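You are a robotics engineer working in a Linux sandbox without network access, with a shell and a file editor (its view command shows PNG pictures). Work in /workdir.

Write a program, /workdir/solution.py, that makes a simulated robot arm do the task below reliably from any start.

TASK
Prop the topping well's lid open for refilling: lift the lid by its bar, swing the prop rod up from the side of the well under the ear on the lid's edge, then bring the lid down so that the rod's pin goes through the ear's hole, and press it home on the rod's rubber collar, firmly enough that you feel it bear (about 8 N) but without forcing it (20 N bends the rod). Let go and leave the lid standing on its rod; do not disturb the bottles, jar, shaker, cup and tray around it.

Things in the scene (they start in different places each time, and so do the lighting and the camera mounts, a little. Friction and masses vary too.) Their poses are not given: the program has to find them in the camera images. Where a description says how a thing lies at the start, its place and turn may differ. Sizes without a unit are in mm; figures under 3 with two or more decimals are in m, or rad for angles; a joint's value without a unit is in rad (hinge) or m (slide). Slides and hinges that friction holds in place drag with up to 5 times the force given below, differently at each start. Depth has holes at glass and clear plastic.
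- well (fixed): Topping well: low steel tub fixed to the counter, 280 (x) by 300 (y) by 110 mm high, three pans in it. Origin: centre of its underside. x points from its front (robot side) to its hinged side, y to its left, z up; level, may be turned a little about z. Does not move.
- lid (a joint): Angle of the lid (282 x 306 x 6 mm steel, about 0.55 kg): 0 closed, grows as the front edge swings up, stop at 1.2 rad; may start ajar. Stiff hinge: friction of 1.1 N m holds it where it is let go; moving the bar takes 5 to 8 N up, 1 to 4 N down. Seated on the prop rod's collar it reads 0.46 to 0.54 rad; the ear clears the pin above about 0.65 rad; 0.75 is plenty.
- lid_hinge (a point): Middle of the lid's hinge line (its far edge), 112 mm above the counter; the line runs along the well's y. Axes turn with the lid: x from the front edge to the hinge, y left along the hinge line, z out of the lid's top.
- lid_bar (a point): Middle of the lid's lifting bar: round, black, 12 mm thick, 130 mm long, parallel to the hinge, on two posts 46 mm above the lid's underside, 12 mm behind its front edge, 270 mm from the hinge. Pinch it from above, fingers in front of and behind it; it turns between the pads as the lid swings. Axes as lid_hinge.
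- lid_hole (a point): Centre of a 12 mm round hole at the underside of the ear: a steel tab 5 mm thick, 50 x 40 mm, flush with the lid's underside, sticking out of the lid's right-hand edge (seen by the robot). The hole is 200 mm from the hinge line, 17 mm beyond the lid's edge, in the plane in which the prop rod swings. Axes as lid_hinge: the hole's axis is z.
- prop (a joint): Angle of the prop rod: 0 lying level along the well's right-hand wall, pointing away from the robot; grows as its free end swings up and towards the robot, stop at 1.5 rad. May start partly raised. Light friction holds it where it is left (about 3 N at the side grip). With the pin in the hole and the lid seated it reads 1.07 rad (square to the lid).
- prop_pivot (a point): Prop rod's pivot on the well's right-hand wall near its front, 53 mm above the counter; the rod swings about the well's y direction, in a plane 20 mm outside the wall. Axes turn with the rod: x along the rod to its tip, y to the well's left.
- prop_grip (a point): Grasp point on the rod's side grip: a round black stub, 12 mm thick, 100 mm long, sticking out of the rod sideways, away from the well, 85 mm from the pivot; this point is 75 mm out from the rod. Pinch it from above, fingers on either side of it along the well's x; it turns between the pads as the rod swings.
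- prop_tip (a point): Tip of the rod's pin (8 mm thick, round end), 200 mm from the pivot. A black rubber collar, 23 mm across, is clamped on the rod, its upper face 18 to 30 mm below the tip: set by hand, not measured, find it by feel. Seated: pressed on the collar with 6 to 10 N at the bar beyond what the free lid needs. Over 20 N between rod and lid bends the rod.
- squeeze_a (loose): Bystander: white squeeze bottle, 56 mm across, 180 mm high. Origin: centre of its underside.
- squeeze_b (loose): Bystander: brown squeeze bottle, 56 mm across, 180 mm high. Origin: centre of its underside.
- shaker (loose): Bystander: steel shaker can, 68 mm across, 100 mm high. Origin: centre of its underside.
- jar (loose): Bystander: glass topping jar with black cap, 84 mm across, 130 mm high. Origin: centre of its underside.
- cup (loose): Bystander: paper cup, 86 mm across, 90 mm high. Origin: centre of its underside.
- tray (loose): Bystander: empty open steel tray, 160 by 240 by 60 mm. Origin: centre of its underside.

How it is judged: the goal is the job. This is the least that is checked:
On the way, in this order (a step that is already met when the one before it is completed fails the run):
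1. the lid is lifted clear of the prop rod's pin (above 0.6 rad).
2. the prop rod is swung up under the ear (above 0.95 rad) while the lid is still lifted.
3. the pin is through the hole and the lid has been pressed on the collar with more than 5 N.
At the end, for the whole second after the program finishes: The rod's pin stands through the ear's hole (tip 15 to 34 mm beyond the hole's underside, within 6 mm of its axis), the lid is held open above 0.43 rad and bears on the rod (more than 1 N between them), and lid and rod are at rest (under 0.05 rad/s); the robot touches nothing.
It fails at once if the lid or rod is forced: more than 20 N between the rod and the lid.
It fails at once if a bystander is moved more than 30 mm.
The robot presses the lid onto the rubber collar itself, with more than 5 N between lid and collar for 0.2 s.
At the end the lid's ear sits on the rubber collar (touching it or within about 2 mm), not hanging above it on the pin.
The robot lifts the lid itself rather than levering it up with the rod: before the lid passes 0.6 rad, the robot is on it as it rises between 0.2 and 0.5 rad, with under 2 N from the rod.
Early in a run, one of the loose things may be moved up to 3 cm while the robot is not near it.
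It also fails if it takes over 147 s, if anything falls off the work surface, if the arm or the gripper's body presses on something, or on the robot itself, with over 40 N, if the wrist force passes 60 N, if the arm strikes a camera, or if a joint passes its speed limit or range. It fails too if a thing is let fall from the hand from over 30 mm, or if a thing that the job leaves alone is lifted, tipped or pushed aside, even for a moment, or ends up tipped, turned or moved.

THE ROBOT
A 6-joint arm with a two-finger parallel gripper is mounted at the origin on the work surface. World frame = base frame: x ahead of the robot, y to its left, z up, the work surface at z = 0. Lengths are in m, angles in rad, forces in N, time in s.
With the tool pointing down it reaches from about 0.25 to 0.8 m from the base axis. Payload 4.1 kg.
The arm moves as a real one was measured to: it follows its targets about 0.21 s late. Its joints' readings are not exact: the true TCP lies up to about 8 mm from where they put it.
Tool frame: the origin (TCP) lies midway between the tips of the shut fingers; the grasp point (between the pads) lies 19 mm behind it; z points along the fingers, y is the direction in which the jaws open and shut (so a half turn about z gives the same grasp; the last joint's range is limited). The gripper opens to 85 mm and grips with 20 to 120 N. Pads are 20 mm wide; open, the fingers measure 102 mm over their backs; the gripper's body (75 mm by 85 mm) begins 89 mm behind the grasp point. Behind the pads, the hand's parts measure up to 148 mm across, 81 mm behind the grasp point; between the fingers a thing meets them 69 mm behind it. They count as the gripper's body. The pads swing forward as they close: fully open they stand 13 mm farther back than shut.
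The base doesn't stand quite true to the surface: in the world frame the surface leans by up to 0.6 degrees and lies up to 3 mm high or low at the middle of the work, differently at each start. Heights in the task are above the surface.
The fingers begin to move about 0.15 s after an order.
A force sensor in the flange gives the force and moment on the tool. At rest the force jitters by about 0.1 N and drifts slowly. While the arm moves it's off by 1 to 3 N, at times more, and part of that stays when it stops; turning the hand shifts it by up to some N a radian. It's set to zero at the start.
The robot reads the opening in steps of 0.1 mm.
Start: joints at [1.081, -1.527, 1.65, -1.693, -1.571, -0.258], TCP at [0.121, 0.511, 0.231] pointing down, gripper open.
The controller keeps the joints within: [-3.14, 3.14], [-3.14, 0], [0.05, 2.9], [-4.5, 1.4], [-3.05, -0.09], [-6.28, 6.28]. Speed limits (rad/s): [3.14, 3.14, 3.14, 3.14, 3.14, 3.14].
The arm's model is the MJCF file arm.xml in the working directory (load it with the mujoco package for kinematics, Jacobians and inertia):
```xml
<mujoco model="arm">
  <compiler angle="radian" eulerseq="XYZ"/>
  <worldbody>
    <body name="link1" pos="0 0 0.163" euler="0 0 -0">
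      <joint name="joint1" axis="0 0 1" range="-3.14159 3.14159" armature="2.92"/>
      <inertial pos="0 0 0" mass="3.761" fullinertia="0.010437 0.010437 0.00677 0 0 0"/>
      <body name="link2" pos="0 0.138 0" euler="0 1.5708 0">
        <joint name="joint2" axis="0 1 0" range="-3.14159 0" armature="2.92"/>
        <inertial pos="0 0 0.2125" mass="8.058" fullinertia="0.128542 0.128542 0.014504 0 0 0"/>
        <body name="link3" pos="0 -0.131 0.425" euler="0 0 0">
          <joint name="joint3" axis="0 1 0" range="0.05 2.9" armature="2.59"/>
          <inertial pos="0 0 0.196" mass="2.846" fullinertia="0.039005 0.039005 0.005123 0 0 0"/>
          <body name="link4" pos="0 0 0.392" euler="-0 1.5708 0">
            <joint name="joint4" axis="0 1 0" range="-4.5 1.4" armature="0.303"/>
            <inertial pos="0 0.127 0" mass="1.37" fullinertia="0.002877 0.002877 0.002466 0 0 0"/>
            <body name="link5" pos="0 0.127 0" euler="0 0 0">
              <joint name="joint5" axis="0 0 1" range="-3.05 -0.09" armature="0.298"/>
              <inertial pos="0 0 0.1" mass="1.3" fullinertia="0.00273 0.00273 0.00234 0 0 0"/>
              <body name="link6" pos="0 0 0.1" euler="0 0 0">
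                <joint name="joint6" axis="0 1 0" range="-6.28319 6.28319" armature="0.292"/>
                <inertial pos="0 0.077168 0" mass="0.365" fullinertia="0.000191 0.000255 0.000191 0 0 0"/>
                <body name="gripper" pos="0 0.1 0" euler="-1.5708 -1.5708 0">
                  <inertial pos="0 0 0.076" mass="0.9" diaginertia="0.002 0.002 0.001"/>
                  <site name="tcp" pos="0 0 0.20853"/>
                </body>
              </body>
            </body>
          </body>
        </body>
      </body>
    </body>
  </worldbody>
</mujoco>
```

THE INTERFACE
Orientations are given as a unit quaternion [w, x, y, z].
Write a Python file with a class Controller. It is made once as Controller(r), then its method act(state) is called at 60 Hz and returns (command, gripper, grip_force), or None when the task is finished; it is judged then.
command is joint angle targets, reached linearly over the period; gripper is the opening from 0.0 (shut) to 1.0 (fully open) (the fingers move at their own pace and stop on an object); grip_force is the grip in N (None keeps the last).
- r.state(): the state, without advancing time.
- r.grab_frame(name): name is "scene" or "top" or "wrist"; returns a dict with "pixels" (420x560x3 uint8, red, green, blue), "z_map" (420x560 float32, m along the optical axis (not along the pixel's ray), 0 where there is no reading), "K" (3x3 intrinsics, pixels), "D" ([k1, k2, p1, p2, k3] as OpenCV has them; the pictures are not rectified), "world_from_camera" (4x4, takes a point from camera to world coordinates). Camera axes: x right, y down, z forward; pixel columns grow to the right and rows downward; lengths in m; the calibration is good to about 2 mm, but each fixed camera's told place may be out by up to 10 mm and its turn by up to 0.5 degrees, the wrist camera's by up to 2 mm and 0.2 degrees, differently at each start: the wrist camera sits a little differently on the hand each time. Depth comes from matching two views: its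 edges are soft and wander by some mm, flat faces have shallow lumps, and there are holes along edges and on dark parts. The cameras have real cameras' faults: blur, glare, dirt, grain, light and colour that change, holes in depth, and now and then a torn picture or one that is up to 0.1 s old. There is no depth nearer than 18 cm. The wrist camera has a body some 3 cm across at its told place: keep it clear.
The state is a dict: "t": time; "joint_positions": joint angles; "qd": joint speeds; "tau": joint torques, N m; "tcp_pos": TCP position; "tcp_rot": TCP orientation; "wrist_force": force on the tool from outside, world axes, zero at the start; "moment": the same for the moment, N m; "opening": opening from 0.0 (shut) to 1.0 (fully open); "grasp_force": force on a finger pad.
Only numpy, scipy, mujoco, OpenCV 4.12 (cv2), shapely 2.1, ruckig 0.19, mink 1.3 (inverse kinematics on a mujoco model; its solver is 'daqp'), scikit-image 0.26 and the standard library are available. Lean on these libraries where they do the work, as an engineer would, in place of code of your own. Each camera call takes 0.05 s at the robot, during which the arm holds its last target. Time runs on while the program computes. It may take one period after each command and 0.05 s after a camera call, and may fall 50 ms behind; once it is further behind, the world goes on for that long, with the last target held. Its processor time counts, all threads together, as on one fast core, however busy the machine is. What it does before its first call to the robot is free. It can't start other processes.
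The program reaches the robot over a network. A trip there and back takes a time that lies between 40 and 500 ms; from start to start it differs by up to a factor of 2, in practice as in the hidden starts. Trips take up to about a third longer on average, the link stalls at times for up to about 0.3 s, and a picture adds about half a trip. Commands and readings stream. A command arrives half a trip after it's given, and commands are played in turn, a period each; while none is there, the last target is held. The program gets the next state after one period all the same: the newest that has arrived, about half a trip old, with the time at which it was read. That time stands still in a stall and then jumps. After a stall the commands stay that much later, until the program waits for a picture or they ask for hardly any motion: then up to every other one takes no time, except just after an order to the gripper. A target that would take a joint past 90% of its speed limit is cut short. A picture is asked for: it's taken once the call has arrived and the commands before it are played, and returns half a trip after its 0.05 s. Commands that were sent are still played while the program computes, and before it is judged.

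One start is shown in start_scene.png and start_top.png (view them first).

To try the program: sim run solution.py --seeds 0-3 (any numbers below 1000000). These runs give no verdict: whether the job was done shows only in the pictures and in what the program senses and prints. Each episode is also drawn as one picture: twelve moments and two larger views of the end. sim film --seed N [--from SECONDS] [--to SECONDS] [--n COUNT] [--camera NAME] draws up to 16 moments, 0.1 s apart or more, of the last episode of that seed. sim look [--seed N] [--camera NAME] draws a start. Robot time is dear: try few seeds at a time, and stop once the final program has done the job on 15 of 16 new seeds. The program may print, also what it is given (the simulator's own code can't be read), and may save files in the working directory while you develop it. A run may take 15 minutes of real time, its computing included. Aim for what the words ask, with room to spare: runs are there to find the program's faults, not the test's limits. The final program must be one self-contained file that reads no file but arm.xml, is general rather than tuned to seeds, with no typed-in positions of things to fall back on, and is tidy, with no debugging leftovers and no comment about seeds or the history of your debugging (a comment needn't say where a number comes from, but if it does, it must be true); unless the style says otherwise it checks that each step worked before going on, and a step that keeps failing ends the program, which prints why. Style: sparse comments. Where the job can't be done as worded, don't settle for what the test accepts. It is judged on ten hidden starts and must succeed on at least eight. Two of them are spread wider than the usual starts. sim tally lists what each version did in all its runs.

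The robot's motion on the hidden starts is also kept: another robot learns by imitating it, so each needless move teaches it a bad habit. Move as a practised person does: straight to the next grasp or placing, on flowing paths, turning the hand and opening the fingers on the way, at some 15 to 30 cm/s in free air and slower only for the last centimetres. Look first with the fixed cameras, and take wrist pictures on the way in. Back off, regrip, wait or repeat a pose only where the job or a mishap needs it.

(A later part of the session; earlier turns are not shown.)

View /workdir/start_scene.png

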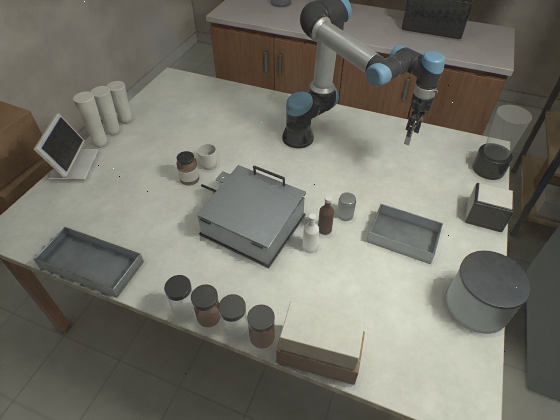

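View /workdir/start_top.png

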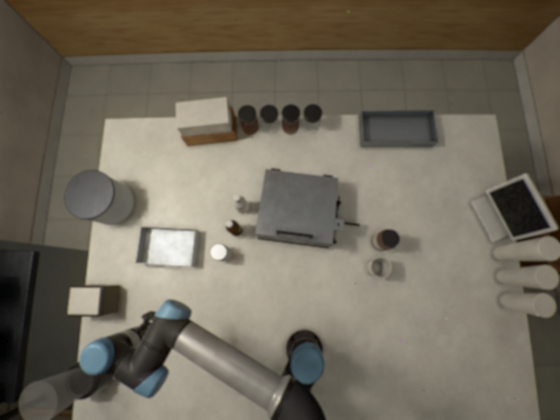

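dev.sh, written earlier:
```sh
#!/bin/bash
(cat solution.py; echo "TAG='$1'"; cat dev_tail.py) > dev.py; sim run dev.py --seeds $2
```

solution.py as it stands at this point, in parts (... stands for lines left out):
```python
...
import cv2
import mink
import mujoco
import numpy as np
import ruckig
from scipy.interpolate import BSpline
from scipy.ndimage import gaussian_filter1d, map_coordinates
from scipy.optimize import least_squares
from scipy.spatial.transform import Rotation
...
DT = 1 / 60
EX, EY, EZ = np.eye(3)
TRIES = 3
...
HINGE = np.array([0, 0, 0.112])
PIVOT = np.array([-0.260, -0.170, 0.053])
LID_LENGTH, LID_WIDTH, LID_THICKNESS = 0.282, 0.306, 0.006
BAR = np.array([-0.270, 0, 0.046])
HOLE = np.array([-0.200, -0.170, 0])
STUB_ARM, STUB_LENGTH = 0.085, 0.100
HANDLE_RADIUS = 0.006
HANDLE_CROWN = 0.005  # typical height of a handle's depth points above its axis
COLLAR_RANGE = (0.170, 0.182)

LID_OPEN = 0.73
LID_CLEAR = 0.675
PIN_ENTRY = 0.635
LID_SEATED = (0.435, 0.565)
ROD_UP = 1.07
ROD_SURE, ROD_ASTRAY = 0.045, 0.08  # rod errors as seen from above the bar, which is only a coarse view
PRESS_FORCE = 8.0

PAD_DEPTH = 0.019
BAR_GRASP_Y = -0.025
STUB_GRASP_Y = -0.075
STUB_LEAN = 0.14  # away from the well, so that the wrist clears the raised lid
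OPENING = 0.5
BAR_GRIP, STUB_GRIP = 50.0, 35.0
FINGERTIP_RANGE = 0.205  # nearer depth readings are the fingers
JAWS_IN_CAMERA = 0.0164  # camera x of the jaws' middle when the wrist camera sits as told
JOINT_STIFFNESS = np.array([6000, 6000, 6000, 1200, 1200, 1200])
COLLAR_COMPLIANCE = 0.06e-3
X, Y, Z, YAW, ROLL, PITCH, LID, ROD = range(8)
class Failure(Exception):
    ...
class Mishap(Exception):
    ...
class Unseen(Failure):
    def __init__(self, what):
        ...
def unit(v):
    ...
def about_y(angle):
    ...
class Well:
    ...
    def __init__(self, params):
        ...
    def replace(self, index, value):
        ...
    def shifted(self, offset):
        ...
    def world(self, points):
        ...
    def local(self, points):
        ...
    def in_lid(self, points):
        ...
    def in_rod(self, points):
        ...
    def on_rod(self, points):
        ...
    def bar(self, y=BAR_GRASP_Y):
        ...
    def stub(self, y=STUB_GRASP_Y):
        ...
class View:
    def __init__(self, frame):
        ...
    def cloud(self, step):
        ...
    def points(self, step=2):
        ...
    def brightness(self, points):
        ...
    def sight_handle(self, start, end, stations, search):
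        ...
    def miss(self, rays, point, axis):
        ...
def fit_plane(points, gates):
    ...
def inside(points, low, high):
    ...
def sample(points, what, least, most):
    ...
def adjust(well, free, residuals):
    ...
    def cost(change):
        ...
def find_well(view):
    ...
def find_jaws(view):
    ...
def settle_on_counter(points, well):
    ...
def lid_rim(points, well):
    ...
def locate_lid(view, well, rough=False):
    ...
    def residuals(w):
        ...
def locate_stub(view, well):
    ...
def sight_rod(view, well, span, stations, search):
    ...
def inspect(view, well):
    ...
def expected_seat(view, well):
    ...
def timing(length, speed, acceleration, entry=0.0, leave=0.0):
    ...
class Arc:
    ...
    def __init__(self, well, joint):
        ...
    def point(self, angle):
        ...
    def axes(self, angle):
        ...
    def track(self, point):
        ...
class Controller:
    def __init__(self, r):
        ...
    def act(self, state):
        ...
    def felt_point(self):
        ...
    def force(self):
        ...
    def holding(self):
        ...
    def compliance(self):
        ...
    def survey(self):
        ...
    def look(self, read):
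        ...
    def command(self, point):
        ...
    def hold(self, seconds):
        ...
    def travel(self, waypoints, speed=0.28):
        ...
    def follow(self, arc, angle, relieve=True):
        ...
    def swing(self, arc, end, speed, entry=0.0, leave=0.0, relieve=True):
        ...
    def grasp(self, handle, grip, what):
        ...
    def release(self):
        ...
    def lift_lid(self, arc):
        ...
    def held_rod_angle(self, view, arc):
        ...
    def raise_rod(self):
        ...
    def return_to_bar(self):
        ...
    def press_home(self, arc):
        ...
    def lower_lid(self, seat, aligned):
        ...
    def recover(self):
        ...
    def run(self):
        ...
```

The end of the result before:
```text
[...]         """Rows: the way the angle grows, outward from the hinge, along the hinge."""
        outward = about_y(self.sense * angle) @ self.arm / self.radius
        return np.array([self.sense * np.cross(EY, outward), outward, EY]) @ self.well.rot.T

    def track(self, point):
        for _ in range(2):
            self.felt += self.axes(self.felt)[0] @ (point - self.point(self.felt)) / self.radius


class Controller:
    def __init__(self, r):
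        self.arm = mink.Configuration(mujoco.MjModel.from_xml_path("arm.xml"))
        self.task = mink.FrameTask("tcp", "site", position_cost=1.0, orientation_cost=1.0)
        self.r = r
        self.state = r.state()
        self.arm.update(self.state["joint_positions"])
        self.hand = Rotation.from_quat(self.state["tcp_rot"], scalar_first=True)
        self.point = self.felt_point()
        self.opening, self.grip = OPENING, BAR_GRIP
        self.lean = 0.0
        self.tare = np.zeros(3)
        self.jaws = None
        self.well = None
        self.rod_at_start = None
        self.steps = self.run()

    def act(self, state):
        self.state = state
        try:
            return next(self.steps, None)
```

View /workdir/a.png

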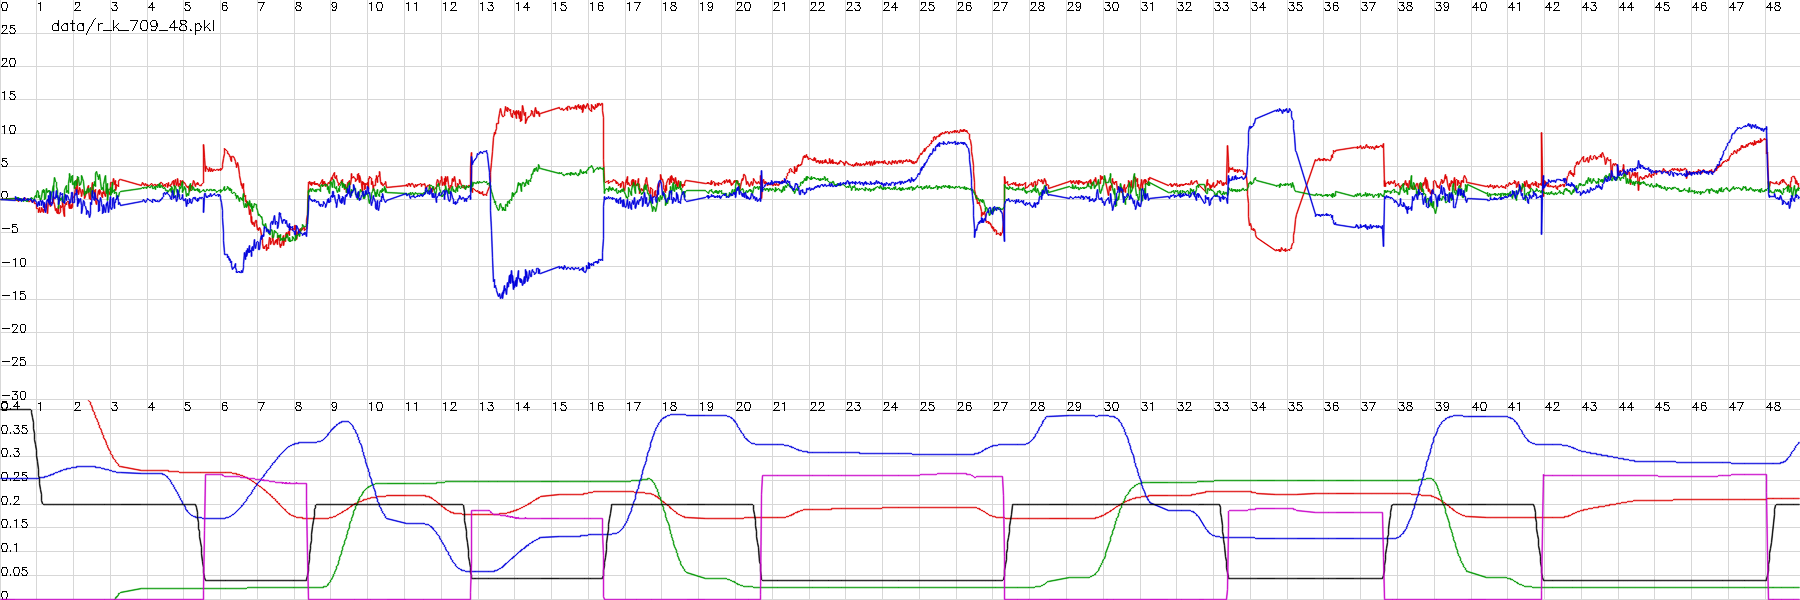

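```bash
cd /workdir; sed -i 's/ROD_SURE, ROD_ASTRAY = 0.045,/ROD_SURE, ROD_ASTRAY = 0.04,/' solution.py; sim run solution.py --seeds 100-107
```

```text
seed 100: ran (31.08 s, 0.07 s of it while the program computed)
  peaks (forces smoothed over 0.04 s; joint_speed as a share of its limit): {'wrist_N': 19.97, 'joint_speed': 0.26}
  printed:
    Done: the lid stands on its rod at 0.51 rad, pressed with 8.0 N
seed 101: ran (31.96 s, 0.07 s of it while the program computed)
  peaks (forces smoothed over 0.04 s; joint_speed as a share of its limit): {'wrist_N': 14.59, 'joint_speed': 0.24}
  printed:
    Done: the lid stands on its rod at 0.49 rad, pressed with 7.6 N
seed 102: ran (33.72 s, 0.07 s of it while the program computed)
  peaks (forces smoothed over 0.04 s; joint_speed as a share of its limit): {'wrist_N': 18.54, 'joint_speed': 0.33}
  printed:
    Done: the lid stands on its rod at 0.50 rad, pressed with 8.0 N
seed 103: ran (31.11 s, 0.06 s of it while the program computed)
  peaks (forces smoothed over 0.04 s; joint_speed as a share of its limit): {'wrist_N': 13.61, 'joint_speed': 0.27}
  printed:
    Done: the lid stands on its rod at 0.51 rad, pressed with 8.1 N
seed 104: ran (30.0 s, 0.07 s of it while the program computed)
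  peaks (forces smoothed over 0.04 s; joint_speed as a share of its limit): {'wrist_N': 19.07, 'joint_speed': 0.35}
  printed:
    Done: the lid stands on its rod at 0.53 rad, pressed with 7.8 N
seed 105: ran (31.04 s, 0.07 s of it while the program computed)
  peaks (forces smoothed over 0.04 s; joint_speed as a share of its limit): {'wrist_N': 16.17, 'joint_speed': 0.33}
  printed:
    Done: the lid stands on its rod at 0.49 rad, pressed with 7.5 N
seed 106: ran (29.61 s, 0.07 s of it while the program computed)
  peaks (forces smoothed over 0.04 s; joint_speed as a share of its limit): {'wrist_N': 19.5, 'joint_speed': 0.27}
  printed:
    Done: the lid stands on its rod at 0.50 rad, pressed with 7.5 N
seed 107: ran (33.52 s, 0.06 s of it while the program computed)
  peaks (forces smoothed over 0.04 s; joint_speed as a share of its limit): {'wrist_N': 12.19, 'joint_speed': 0.24}
  printed:
    Done: the lid stands on its rod at 0.47 rad, pressed with 7.2 N
seed 100 drawn, picture: /workdir/pics/film_31_100.png
seed 101 drawn, picture: /workdir/pics/film_31_101.png
seed 102 drawn, picture: /workdir/pics/film_31_102.png
seed 103 drawn, picture: /workdir/pics/film_31_103.png
seed 104 drawn, picture: /workdir/pics/film_31_104.png
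seed 105 drawn, picture: /workdir/pics/film_31_105.png
seed 106 drawn, picture: /workdir/pics/film_31_106.png
seed 107 drawn, picture: /workdir/pics/film_31_107.png
8 run
```

```bash
cd /workdir; sim run solution.py --seeds 108-115 | grep -v drawn; python - <<'E'
import cv2,glob,numpy as np
fs=[glob.glob(f'/workdir/pics/film_*_{s}.png')[-1] for s in range(100,116)]; A=[];B=[]
for s,f in zip(range(100,116),fs):
    im=cv2.imread(f); c=cv2.resize((255*(im[675:795,190:350]/255)**.65).astype(np.uint8),None,fx=2.5,fy=2.5,interpolation=cv2.INTER_CUBIC); cv2.putText(c,str(s),(5,20),0,.7,(0,0,255),2); A.append(c)
    a,b=im[60:180,70:250],im[510:630,970:1150]; B.append(cv2.resize(np.hstack([a,b]),None,fx=1.35,fy=1.35,interpolation=cv2.INTER_CUBIC))
g=lambda L:np.vstack([np.hstack(L[i:i+4]) for i in range(0,16,4)])
cv2.imwrite('/workdir/a.png',g(A)); cv2.imwrite('/workdir/b.png',g(B))
E
```

View /workdir/a.png

View /workdir/b.png

```text
seed 108: ran (30.98 s, 0.07 s of it while the program computed)
  peaks (forces smoothed over 0.04 s; joint_speed as a share of its limit): {'wrist_N': 19.36, 'joint_speed': 0.25}
  printed:
    Done: the lid stands on its rod at 0.51 rad, pressed with 7.5 N
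seed 109: ran (31.2 s, 0.07 s of it while the program computed)
  peaks (forces smoothed over 0.04 s; joint_speed as a share of its limit): {'wrist_N': 17.35, 'joint_speed': 0.35}
  printed:
    Done: the lid stands on its rod at 0.48 rad, pressed with 7.7 N
seed 110: ran (30.17 s, 0.07 s of it while the program computed)
  peaks (forces smoothed over 0.04 s; joint_speed as a share of its limit): {'wrist_N': 14.33, 'joint_speed': 0.24}
  printed:
    Done: the lid stands on its rod at 0.49 rad, pressed with 8.1 N
seed 111: ran (33.63 s, 0.07 s of it while the program computed)
  peaks (forces smoothed over 0.04 s; joint_speed as a share of its limit): {'wrist_N': 17.13, 'joint_speed': 0.27}
  printed:
    Done: the lid stands on its rod at 0.52 rad, pressed with 8.5 N
seed 112: ran (31.31 s, 0.06 s of it while the program computed)
  peaks (forces smoothed over 0.04 s; joint_speed as a share of its limit): {'wrist_N': 16.86, 'joint_speed': 0.28}
  printed:
    Done: the lid stands on its rod at 0.51 rad, pressed with 7.6 N
seed 113: ran (29.69 s, 0.07 s of it while the program computed)
  peaks (forces smoothed over 0.04 s; joint_speed as a share of its limit): {'wrist_N': 18.6, 'joint_speed': 0.28}
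  printed:
    Done: the lid stands on its rod at 0.51 rad, pressed with 7.7 N
seed 114: ran (30.25 s, 0.07 s of it while the program computed)
  peaks (forces smoothed over 0.04 s; joint_speed as a share of its limit): {'wrist_N': 15.03, 'joint_speed': 0.27}
  printed:
    Done: the lid stands on its rod at 0.52 rad, pressed with 7.9 N
seed 115: ran (32.98 s, 0.06 s of it while the program computed)
  peaks (forces smoothed over 0.04 s; joint_speed as a share of its limit): {'wrist_N': 18.69, 'joint_speed': 0.26}
  printed:
    Done: the lid stands on its rod at 0.48 rad, pressed with 7.7 N
8 run
```

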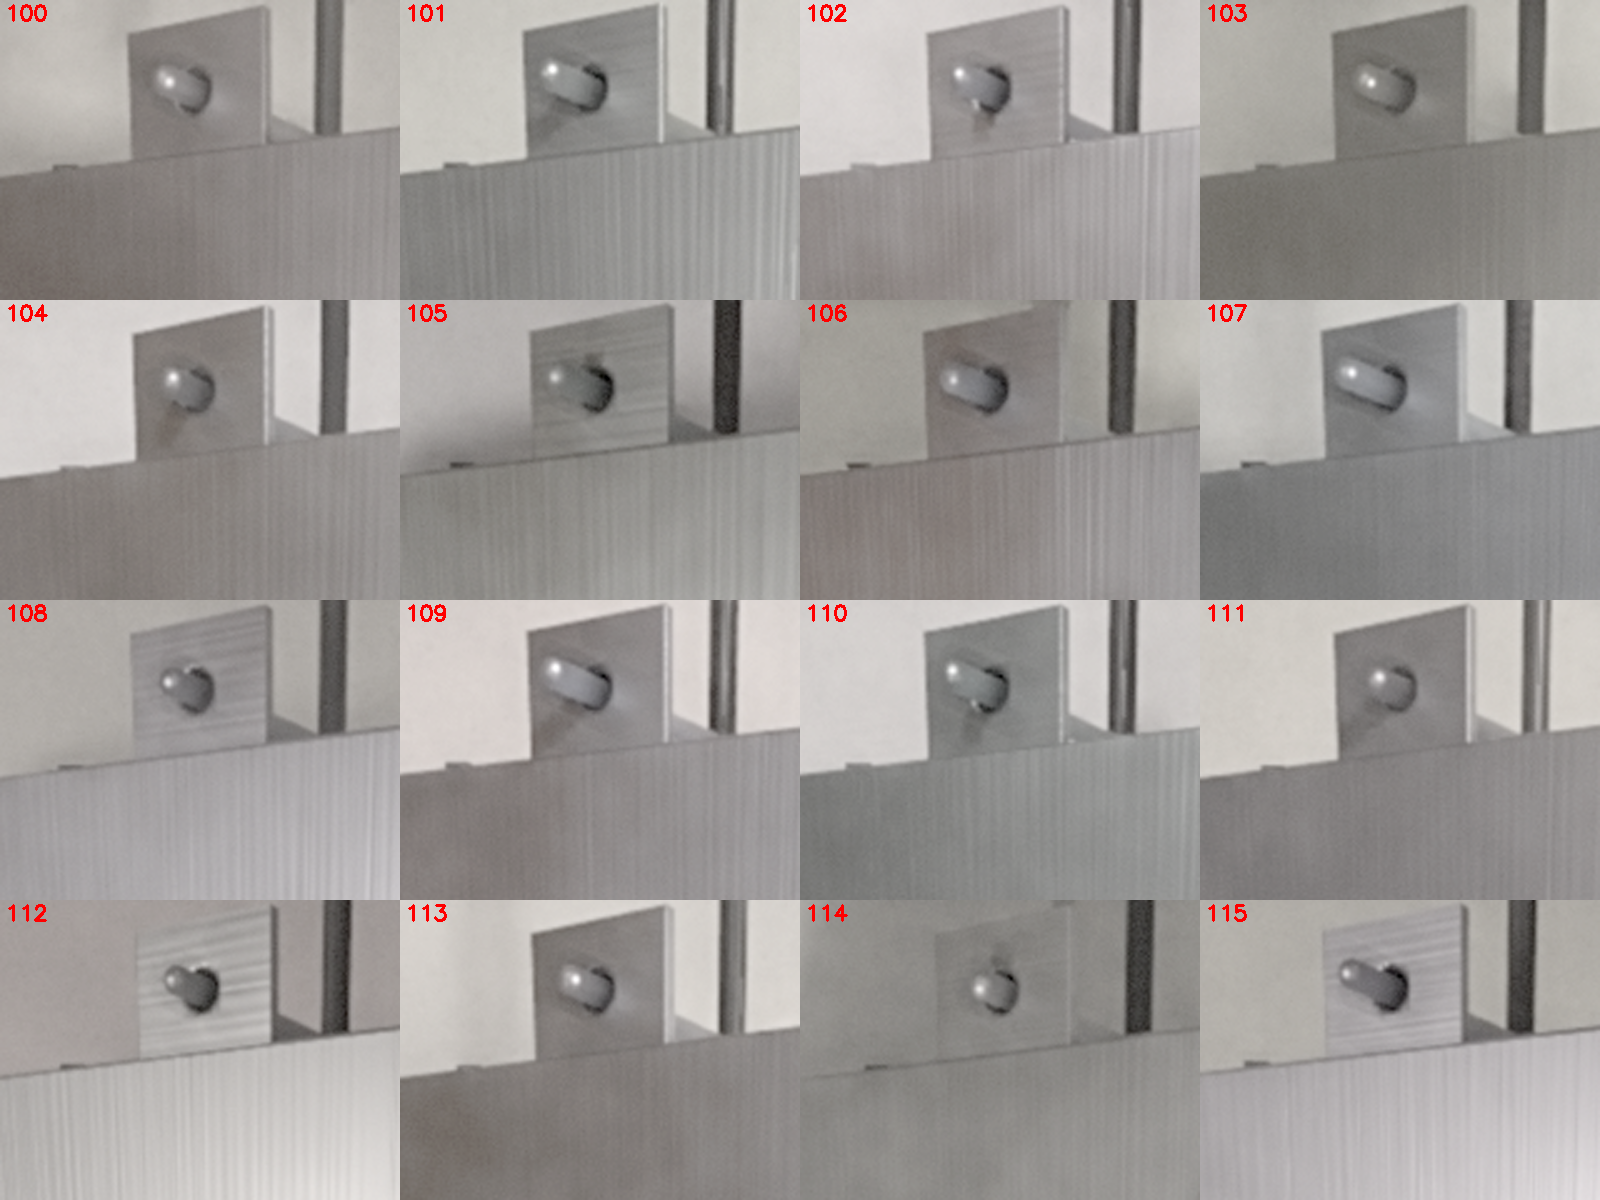

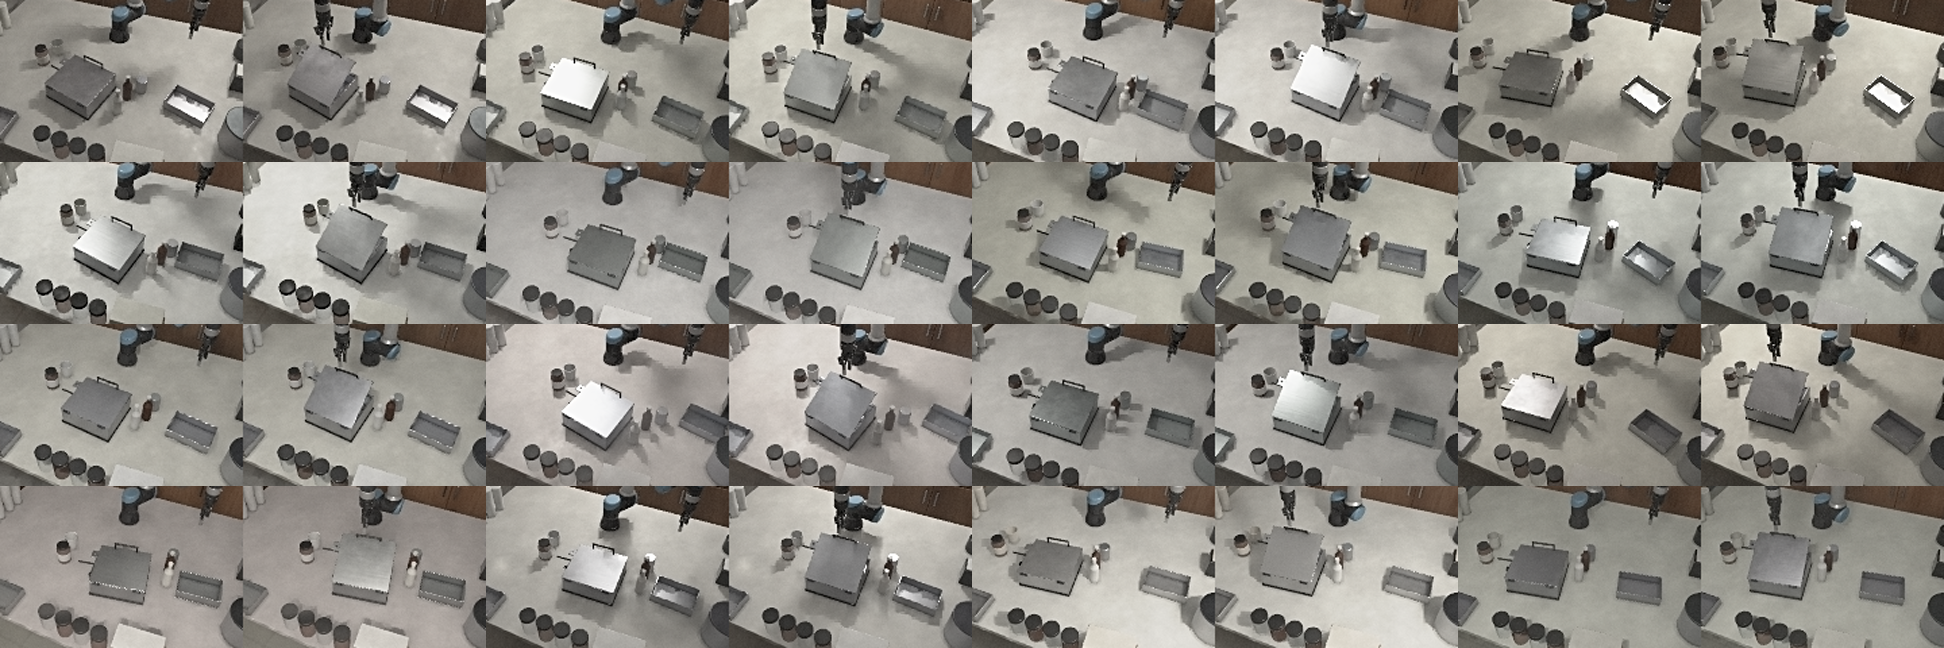

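```bash
cd /workdir; mkdir -p dev; mv an*.py v[0-9].py t1.py inj*.py dev.py dev.sh dev_tail.py base.py ex1.py grab.py tear.py clr.py fr.py plot.py press.py sol_a.py a.png b.png data dev/; rm -rf __pycache__; sed -n '397,$p' solution.py; sim tally | tail -20; ls
```

```text
    def act(self, state):
        self.state = state
        try:
            return next(self.steps, None)
        except Failure as why:
            print(f"Stopped: {why}")
            return None

    # Sensing

    def felt_point(self):
        hand = Rotation.from_quat(self.state["tcp_rot"], scalar_first=True)
        return self.state["tcp_pos"] - PAD_DEPTH * hand.apply(EZ)

    def force(self):
        return self.state["wrist_force"] - self.tare

    def holding(self):
        return 0.05 < self.state["opening"] < 0.2 and self.state["grasp_force"] > 5

    def compliance(self):
        """How far the joint servos let the grasp point yield, in m per N."""
        jacobian = np.zeros((3, 6))
        mujoco.mj_jac(self.arm.model, self.arm.data, jacobian, None, self.point, self.arm.model.body("gripper").id)
        return jacobian / JOINT_STIFFNESS @ jacobian.T

    def survey(self):
        for camera in ("top", "scene", "top", "scene"):
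            try:
                return find_well(View(self.r.grab_frame(camera)))
            except Unseen as why:
                failure = why
        raise failure

    def look(self, read):
        yield from self.hold(0.3)
        for _ in range(TRIES + 1):
            view = View(self.r.grab_frame("wrist"))
            self.state = self.r.state()
            if self.jaws is None:
                self.jaws = find_jaws(view)
            view.eye = view.eye - (self.jaws - JAWS_IN_CAMERA) * view.rot[:, 0]
            try:
                return read(view)
            except Unseen as why:
                failure = why
        raise failure

    # Motion

    def command(self, point):
        """Joint targets that put the grasp point at `point`."""
        self.point = point
        tcp = point + PAD_DEPTH * self.hand.apply(EZ)
        self.task.set_target(mink.SE3(np.r_[self.hand.as_quat(scalar_first=True), tcp]))
        for _ in range(2):
            self.arm.integrate_inplace(mink.solve_ik(self.arm, [self.task], 1.0, "daqp", 1e-8), 1.0)
        return self.arm.q, self.opening, self.grip

    def hold(self, seconds):
        for _ in range(round(seconds / DT)):
            yield self.command(self.point)

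    def travel(self, waypoints, speed=0.28):
        """Move along a curve shaped by the waypoints, turning the hand square to the well."""
        control = np.array([self.point, *waypoints])
        degree = min(2, len(control) - 1)
        knots = np.r_[np.zeros(degree), np.linspace(0, 1, len(control) - degree + 1), np.ones(degree)]
        curve, grid = BSpline(knots, control, degree), np.linspace(0, 1, 400)
        along = np.r_[0, np.cumsum(np.linalg.norm(np.diff(curve(grid), axis=0), axis=1))]
        # The camera rides on the robot's right, where it stays clear of the lid.
        upright = Rotation.from_matrix(-np.c_[self.well.left, self.well.ahead, self.well.up])
        goal = Rotation.from_rotvec(self.lean * self.well.ahead) * upright
        start, turn = self.hand, (goal * self.hand.inv()).as_rotvec()
        if turn[2] > 2:
            turn *= 1 - 2 * np.pi / np.linalg.norm(turn)
        for s in timing(along[-1], speed, 0.6):
            self.hand = Rotation.from_rotvec(turn * s / max(along[-1], 1e-6)) * start
            yield self.command(curve(np.interp(s, along, grid)))

    def follow(self, arc, angle, relieve=True):
        """One period on an arc, giving way wherever the handle pulls the hand off it."""
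        if not self.holding():
            raise Mishap("the handle slipped out of the fingers")
        if np.linalg.norm(self.force()) > 48:
            raise Mishap("the handle is stuck")
        felt = self.felt_point()
        arc.track(felt)
        self.well = self.well.replace(arc.joint, arc.felt)
        if relieve:
            axes = arc.axes(arc.felt)
            drive = axes[0] * (axes[0] @ self.force())
            slack = axes[1:] @ (felt - arc.point(arc.felt) - self.compliance() @ drive)
            arc.give += (np.clip(slack, -0.008, 0.008) - arc.give) * DT / 0.2
        arc.target = angle
        return self.command(arc.point(angle) + arc.give @ arc.axes(angle)[1:])

    def swing(self, arc, end, speed, entry=0.0, leave=0.0, relieve=True):
        start = arc.target
        for s in timing(abs(end - start) * arc.radius, speed, 0.3, entry, leave):
            yield self.follow(arc, start + np.sign(end - start) * s / arc.radius, relieve)

    def grasp(self, handle, grip, what):
        self.tare = self.state["wrist_force"]
        yield from self.travel([handle + 0.045 * self.well.up, handle], 0.16)
        self.opening, self.grip = 0.0, grip
        for _ in range(round(2.5 / DT)):
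            if self.holding():
                return
            yield self.command(self.point)
        raise Mishap(f"the fingers did not close on the {what}")

    def release(self):
        self.opening = OPENING
        yield from self.hold(0.25)

    # The job

    def lift_lid(self, arc):
        yield from self.swing(arc, LID_OPEN, 0.12)
        for _ in range(round(2 / DT)):
            if arc.felt > LID_CLEAR:
                self.well = self.well.replace(LID, LID_OPEN)
                yield from self.release()
                return
            yield self.follow(arc, LID_OPEN)
        raise Mishap("the lid did not come up")

    def held_rod_angle(self, view, arc):
        felt, across = self.felt_point(), view.rot[:, 0]
        # The grip moves with the hand, so the picture holds for where the hand has come to rest.
        view.eye = view.eye + ((felt - view.eye) @ across - self.jaws) * across
        arc.track(felt)
        seen = sight_rod(view, arc.well.replace(ROD, arc.felt), (-0.098, -0.089), 3, 0.003)
        return arc.felt if seen is None else seen

    def raise_rod(self):
        """From the lid's bar round its corner to the side grip; leaves the pin under the hole."""
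        again = self.rod_at_start is not None
        # Looking from close to where the swing ends makes the arm's reading errors cancel.
        lookout = self.well.replace(ROD, ROD_UP).stub() + (0.06 if again else 0.03) * EZ
        top = max(self.point[2], self.well.bar()[2] + 0.05)
        corner = np.r_[lookout[:2], top] - 0.01 * self.well.left
        self.lean = STUB_LEAN
        yield from self.travel([np.r_[self.point[:2], top], corner, lookout])
        near = yield from self.look(lambda view: locate_stub(view, self.well))
        if not again:
            self.rod_at_start = near.rod
        yield from self.grasp(near.stub(), STUB_GRIP, "rod's side grip")
        arc = Arc(near, ROD)
        yield from self.swing(arc, ROD_UP - 0.03, 0.07)
        rising = near.rod < ROD_UP - 0.15
        for _ in range(2 * TRIES):
            short = ROD_UP - (yield from self.look(lambda view: self.held_rod_angle(view, arc)))
            yield from self.swing(arc, arc.target + short, 0.03, relieve=False)
            # While the rod keeps rising it follows the hand exactly; a reversal needs another look.
            rising = rising and short > 0
            if abs(short) < 0.008 or (rising and short < 0.12):
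                yield from self.hold(0.2)
                yield from self.release()
                return
        raise Mishap("the rod does not follow the hand")

    def return_to_bar(self):
        lookout = self.well.bar(-0.045) + 0.06 * EZ
        corner = np.r_[self.point[:2], max(lookout[2] + 0.015, self.point[2] + 0.03)]
        self.lean = 0.0
        yield from self.travel([(self.point + corner) / 2, corner - 0.01 * self.well.left, lookout])

    def press_home(self, arc):
        """Feel for the collar, bear on it, and return the force beyond the free lid's.

        The target leads the felt pose only by the travel that would give the wanted force,
        which keeps the link's delay from causing an overshoot.
        """
        angles, pushes = [], []
        trim, borne = 0.0, 0.0
        for _ in range(round(40 / DT)):
            upward, compliance = arc.axes(arc.felt)[0], self.compliance()
            angles.append(arc.felt)
            pushes.append(upward @ self.force())
            behind = (np.array(angles) - arc.felt) * arc.radius
            free = np.array(pushes)[(behind > 0.001) & (behind < 0.005)]
            pressed = np.median(pushes[-7:]) - np.median(free if len(free) else pushes[0])
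            borne = borne + DT if pressed > PRESS_FORCE - 1.2 else 0.0
            if borne > 0.3:
                return pressed
            if arc.felt < LID_SEATED[0]:
                break
            trim = trim + (PRESS_FORCE - pressed) * DT / 3 if pressed > 3 else 0.0
            lead = upward @ compliance @ self.force()
            lead += (PRESS_FORCE + trim - pressed) * (upward @ compliance @ upward + COLLAR_COMPLIANCE)
            speed = ((arc.target - arc.felt) * arc.radius + lead) / 0.06
            speed = np.clip(speed, -0.003 if pressed > PRESS_FORCE + 1 else 0, 0.003)
            yield self.follow(arc, arc.target - speed * DT / arc.radius)
        raise Mishap("the lid came down without meeting the collar")

    def lower_lid(self, seat, aligned):
        yield from self.grasp(self.well.bar(), BAR_GRIP, "lid's bar")
        arc = Arc(self.well, LID)
        if aligned:
            yield from self.swing(arc, PIN_ENTRY, 0.06, leave=0.02)
            yield from self.swing(arc, seat + 0.02, 0.02, entry=0.02)
        else:
            yield from self.swing(arc, PIN_ENTRY, 0.06)
        pressed = yield from self.press_home(arc)
        if arc.felt > LID_SEATED[1]:
            yield from self.lift_lid(arc)
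            raise Mishap("the pin missed the hole")
        yield from self.release()
        return pressed

    def recover(self):
        yield from self.release()
        yield from self.return_to_bar()
        self.well = yield from self.look(lambda view: locate_lid(view, self.well))

    def run(self):
        self.well = self.survey()
        lookout = self.well.bar() + 0.10 * EZ - 0.005 * self.well.ahead
        yield from self.travel([(self.point + lookout) / 2 + 0.04 * EZ, lookout])
        overview, at_start = yield from self.look(lambda view: (view, locate_lid(view, self.well, rough=True)))
        self.well = at_start
        for attempt in range(1, TRIES + 1):
            try:
                if self.well.lid < LID_CLEAR:
                    yield from self.grasp(self.well.bar(), BAR_GRIP, "lid's bar")
                    yield from self.lift_lid(Arc(self.well, LID))
                yield from self.raise_rod()
                yield from self.return_to_bar()
                self.well, rod_error = yield from self.look(lambda view: inspect(view, self.well))
                if self.well.lid < PIN_ENTRY or (rod_error or 0) > ROD_ASTRAY:
                    print(f"Try {attempt}: the pin is not under the hole")
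                    continue
                seat = expected_seat(overview, at_start.replace(ROD, self.rod_at_start))
                aligned = rod_error is not None and rod_error < ROD_SURE
                pressed = yield from self.lower_lid(seat, aligned)
                yield from self.travel([self.point + 0.06 * self.well.up], 0.16)
                self.well, rod_error = yield from self.look(lambda view: inspect(view, self.well))
                if LID_SEATED[0] < self.well.lid < LID_SEATED[1] and (rod_error or 0) < ROD_ASTRAY:
                    print(f"Done: the lid stands on its rod at {self.well.lid:.2f} rad, pressed with {pressed:.1f} N")
                    return
                print(f"Try {attempt}: the lid is not standing on its rod")
            except Mishap as why:
                print(f"Try {attempt}: {why}")
                yield from self.recover()
        raise Failure(f"the lid is not propped after {TRIES} tries")
version 1, grab.py: 6 runs, on seeds 0-5; peak wrist force 0 N, highest fall 0 mm, largest shift of a thing to be left alone 0 mm
version 2, ex1.py: 3 runs, on seeds 1-3; peak wrist force 1 N, highest fall 0 mm, largest shift of a thing to be left alone 0 mm
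version 3, dev.py: 2 runs, on seeds 2-3; peak wrist force 36 N, highest fall 0 mm, largest shift of a thing to be left alone 0 mm
version 4, dev.py: 2 runs, on seeds 0-1; peak wrist force 19 N, highest fall 0 mm, largest shift of a thing to be left alone 0 mm
version 5, tear.py: 1 runs, on seeds 4; peak wrist force 0 N, highest fall 0 mm, largest shift of a thing to be left alone 0 mm
version 6, dev.py: 6 runs, on seeds 4-9; peak wrist force 20 N, highest fall 0 mm, largest shift of a thing to be left alone 0 mm
version 7, inj1.py: 1 runs, on seeds 10; peak wrist force 14 N, highest fall 0 mm, largest shift of a thing to be left alone 0 mm
version 8, inj2.py: 1 runs, on seeds 11; peak wrist force 14 N, highest fall 0 mm, largest shift of a thing to be left alone 0 mm
version 9, inj1.py: 1 runs, on seeds 12; peak wrist force 18 N, highest fall 0 mm, largest shift of a thing to be left alone 0 mm
version 10, solution.py as it stands: 16 runs, on seeds 100-115; peak wrist force 20 N, highest fall 0 mm, largest shift of a thing to be left alone 0 mm
arm.xml
dev
pics
solution.py
start_scene.png
start_top.png
```

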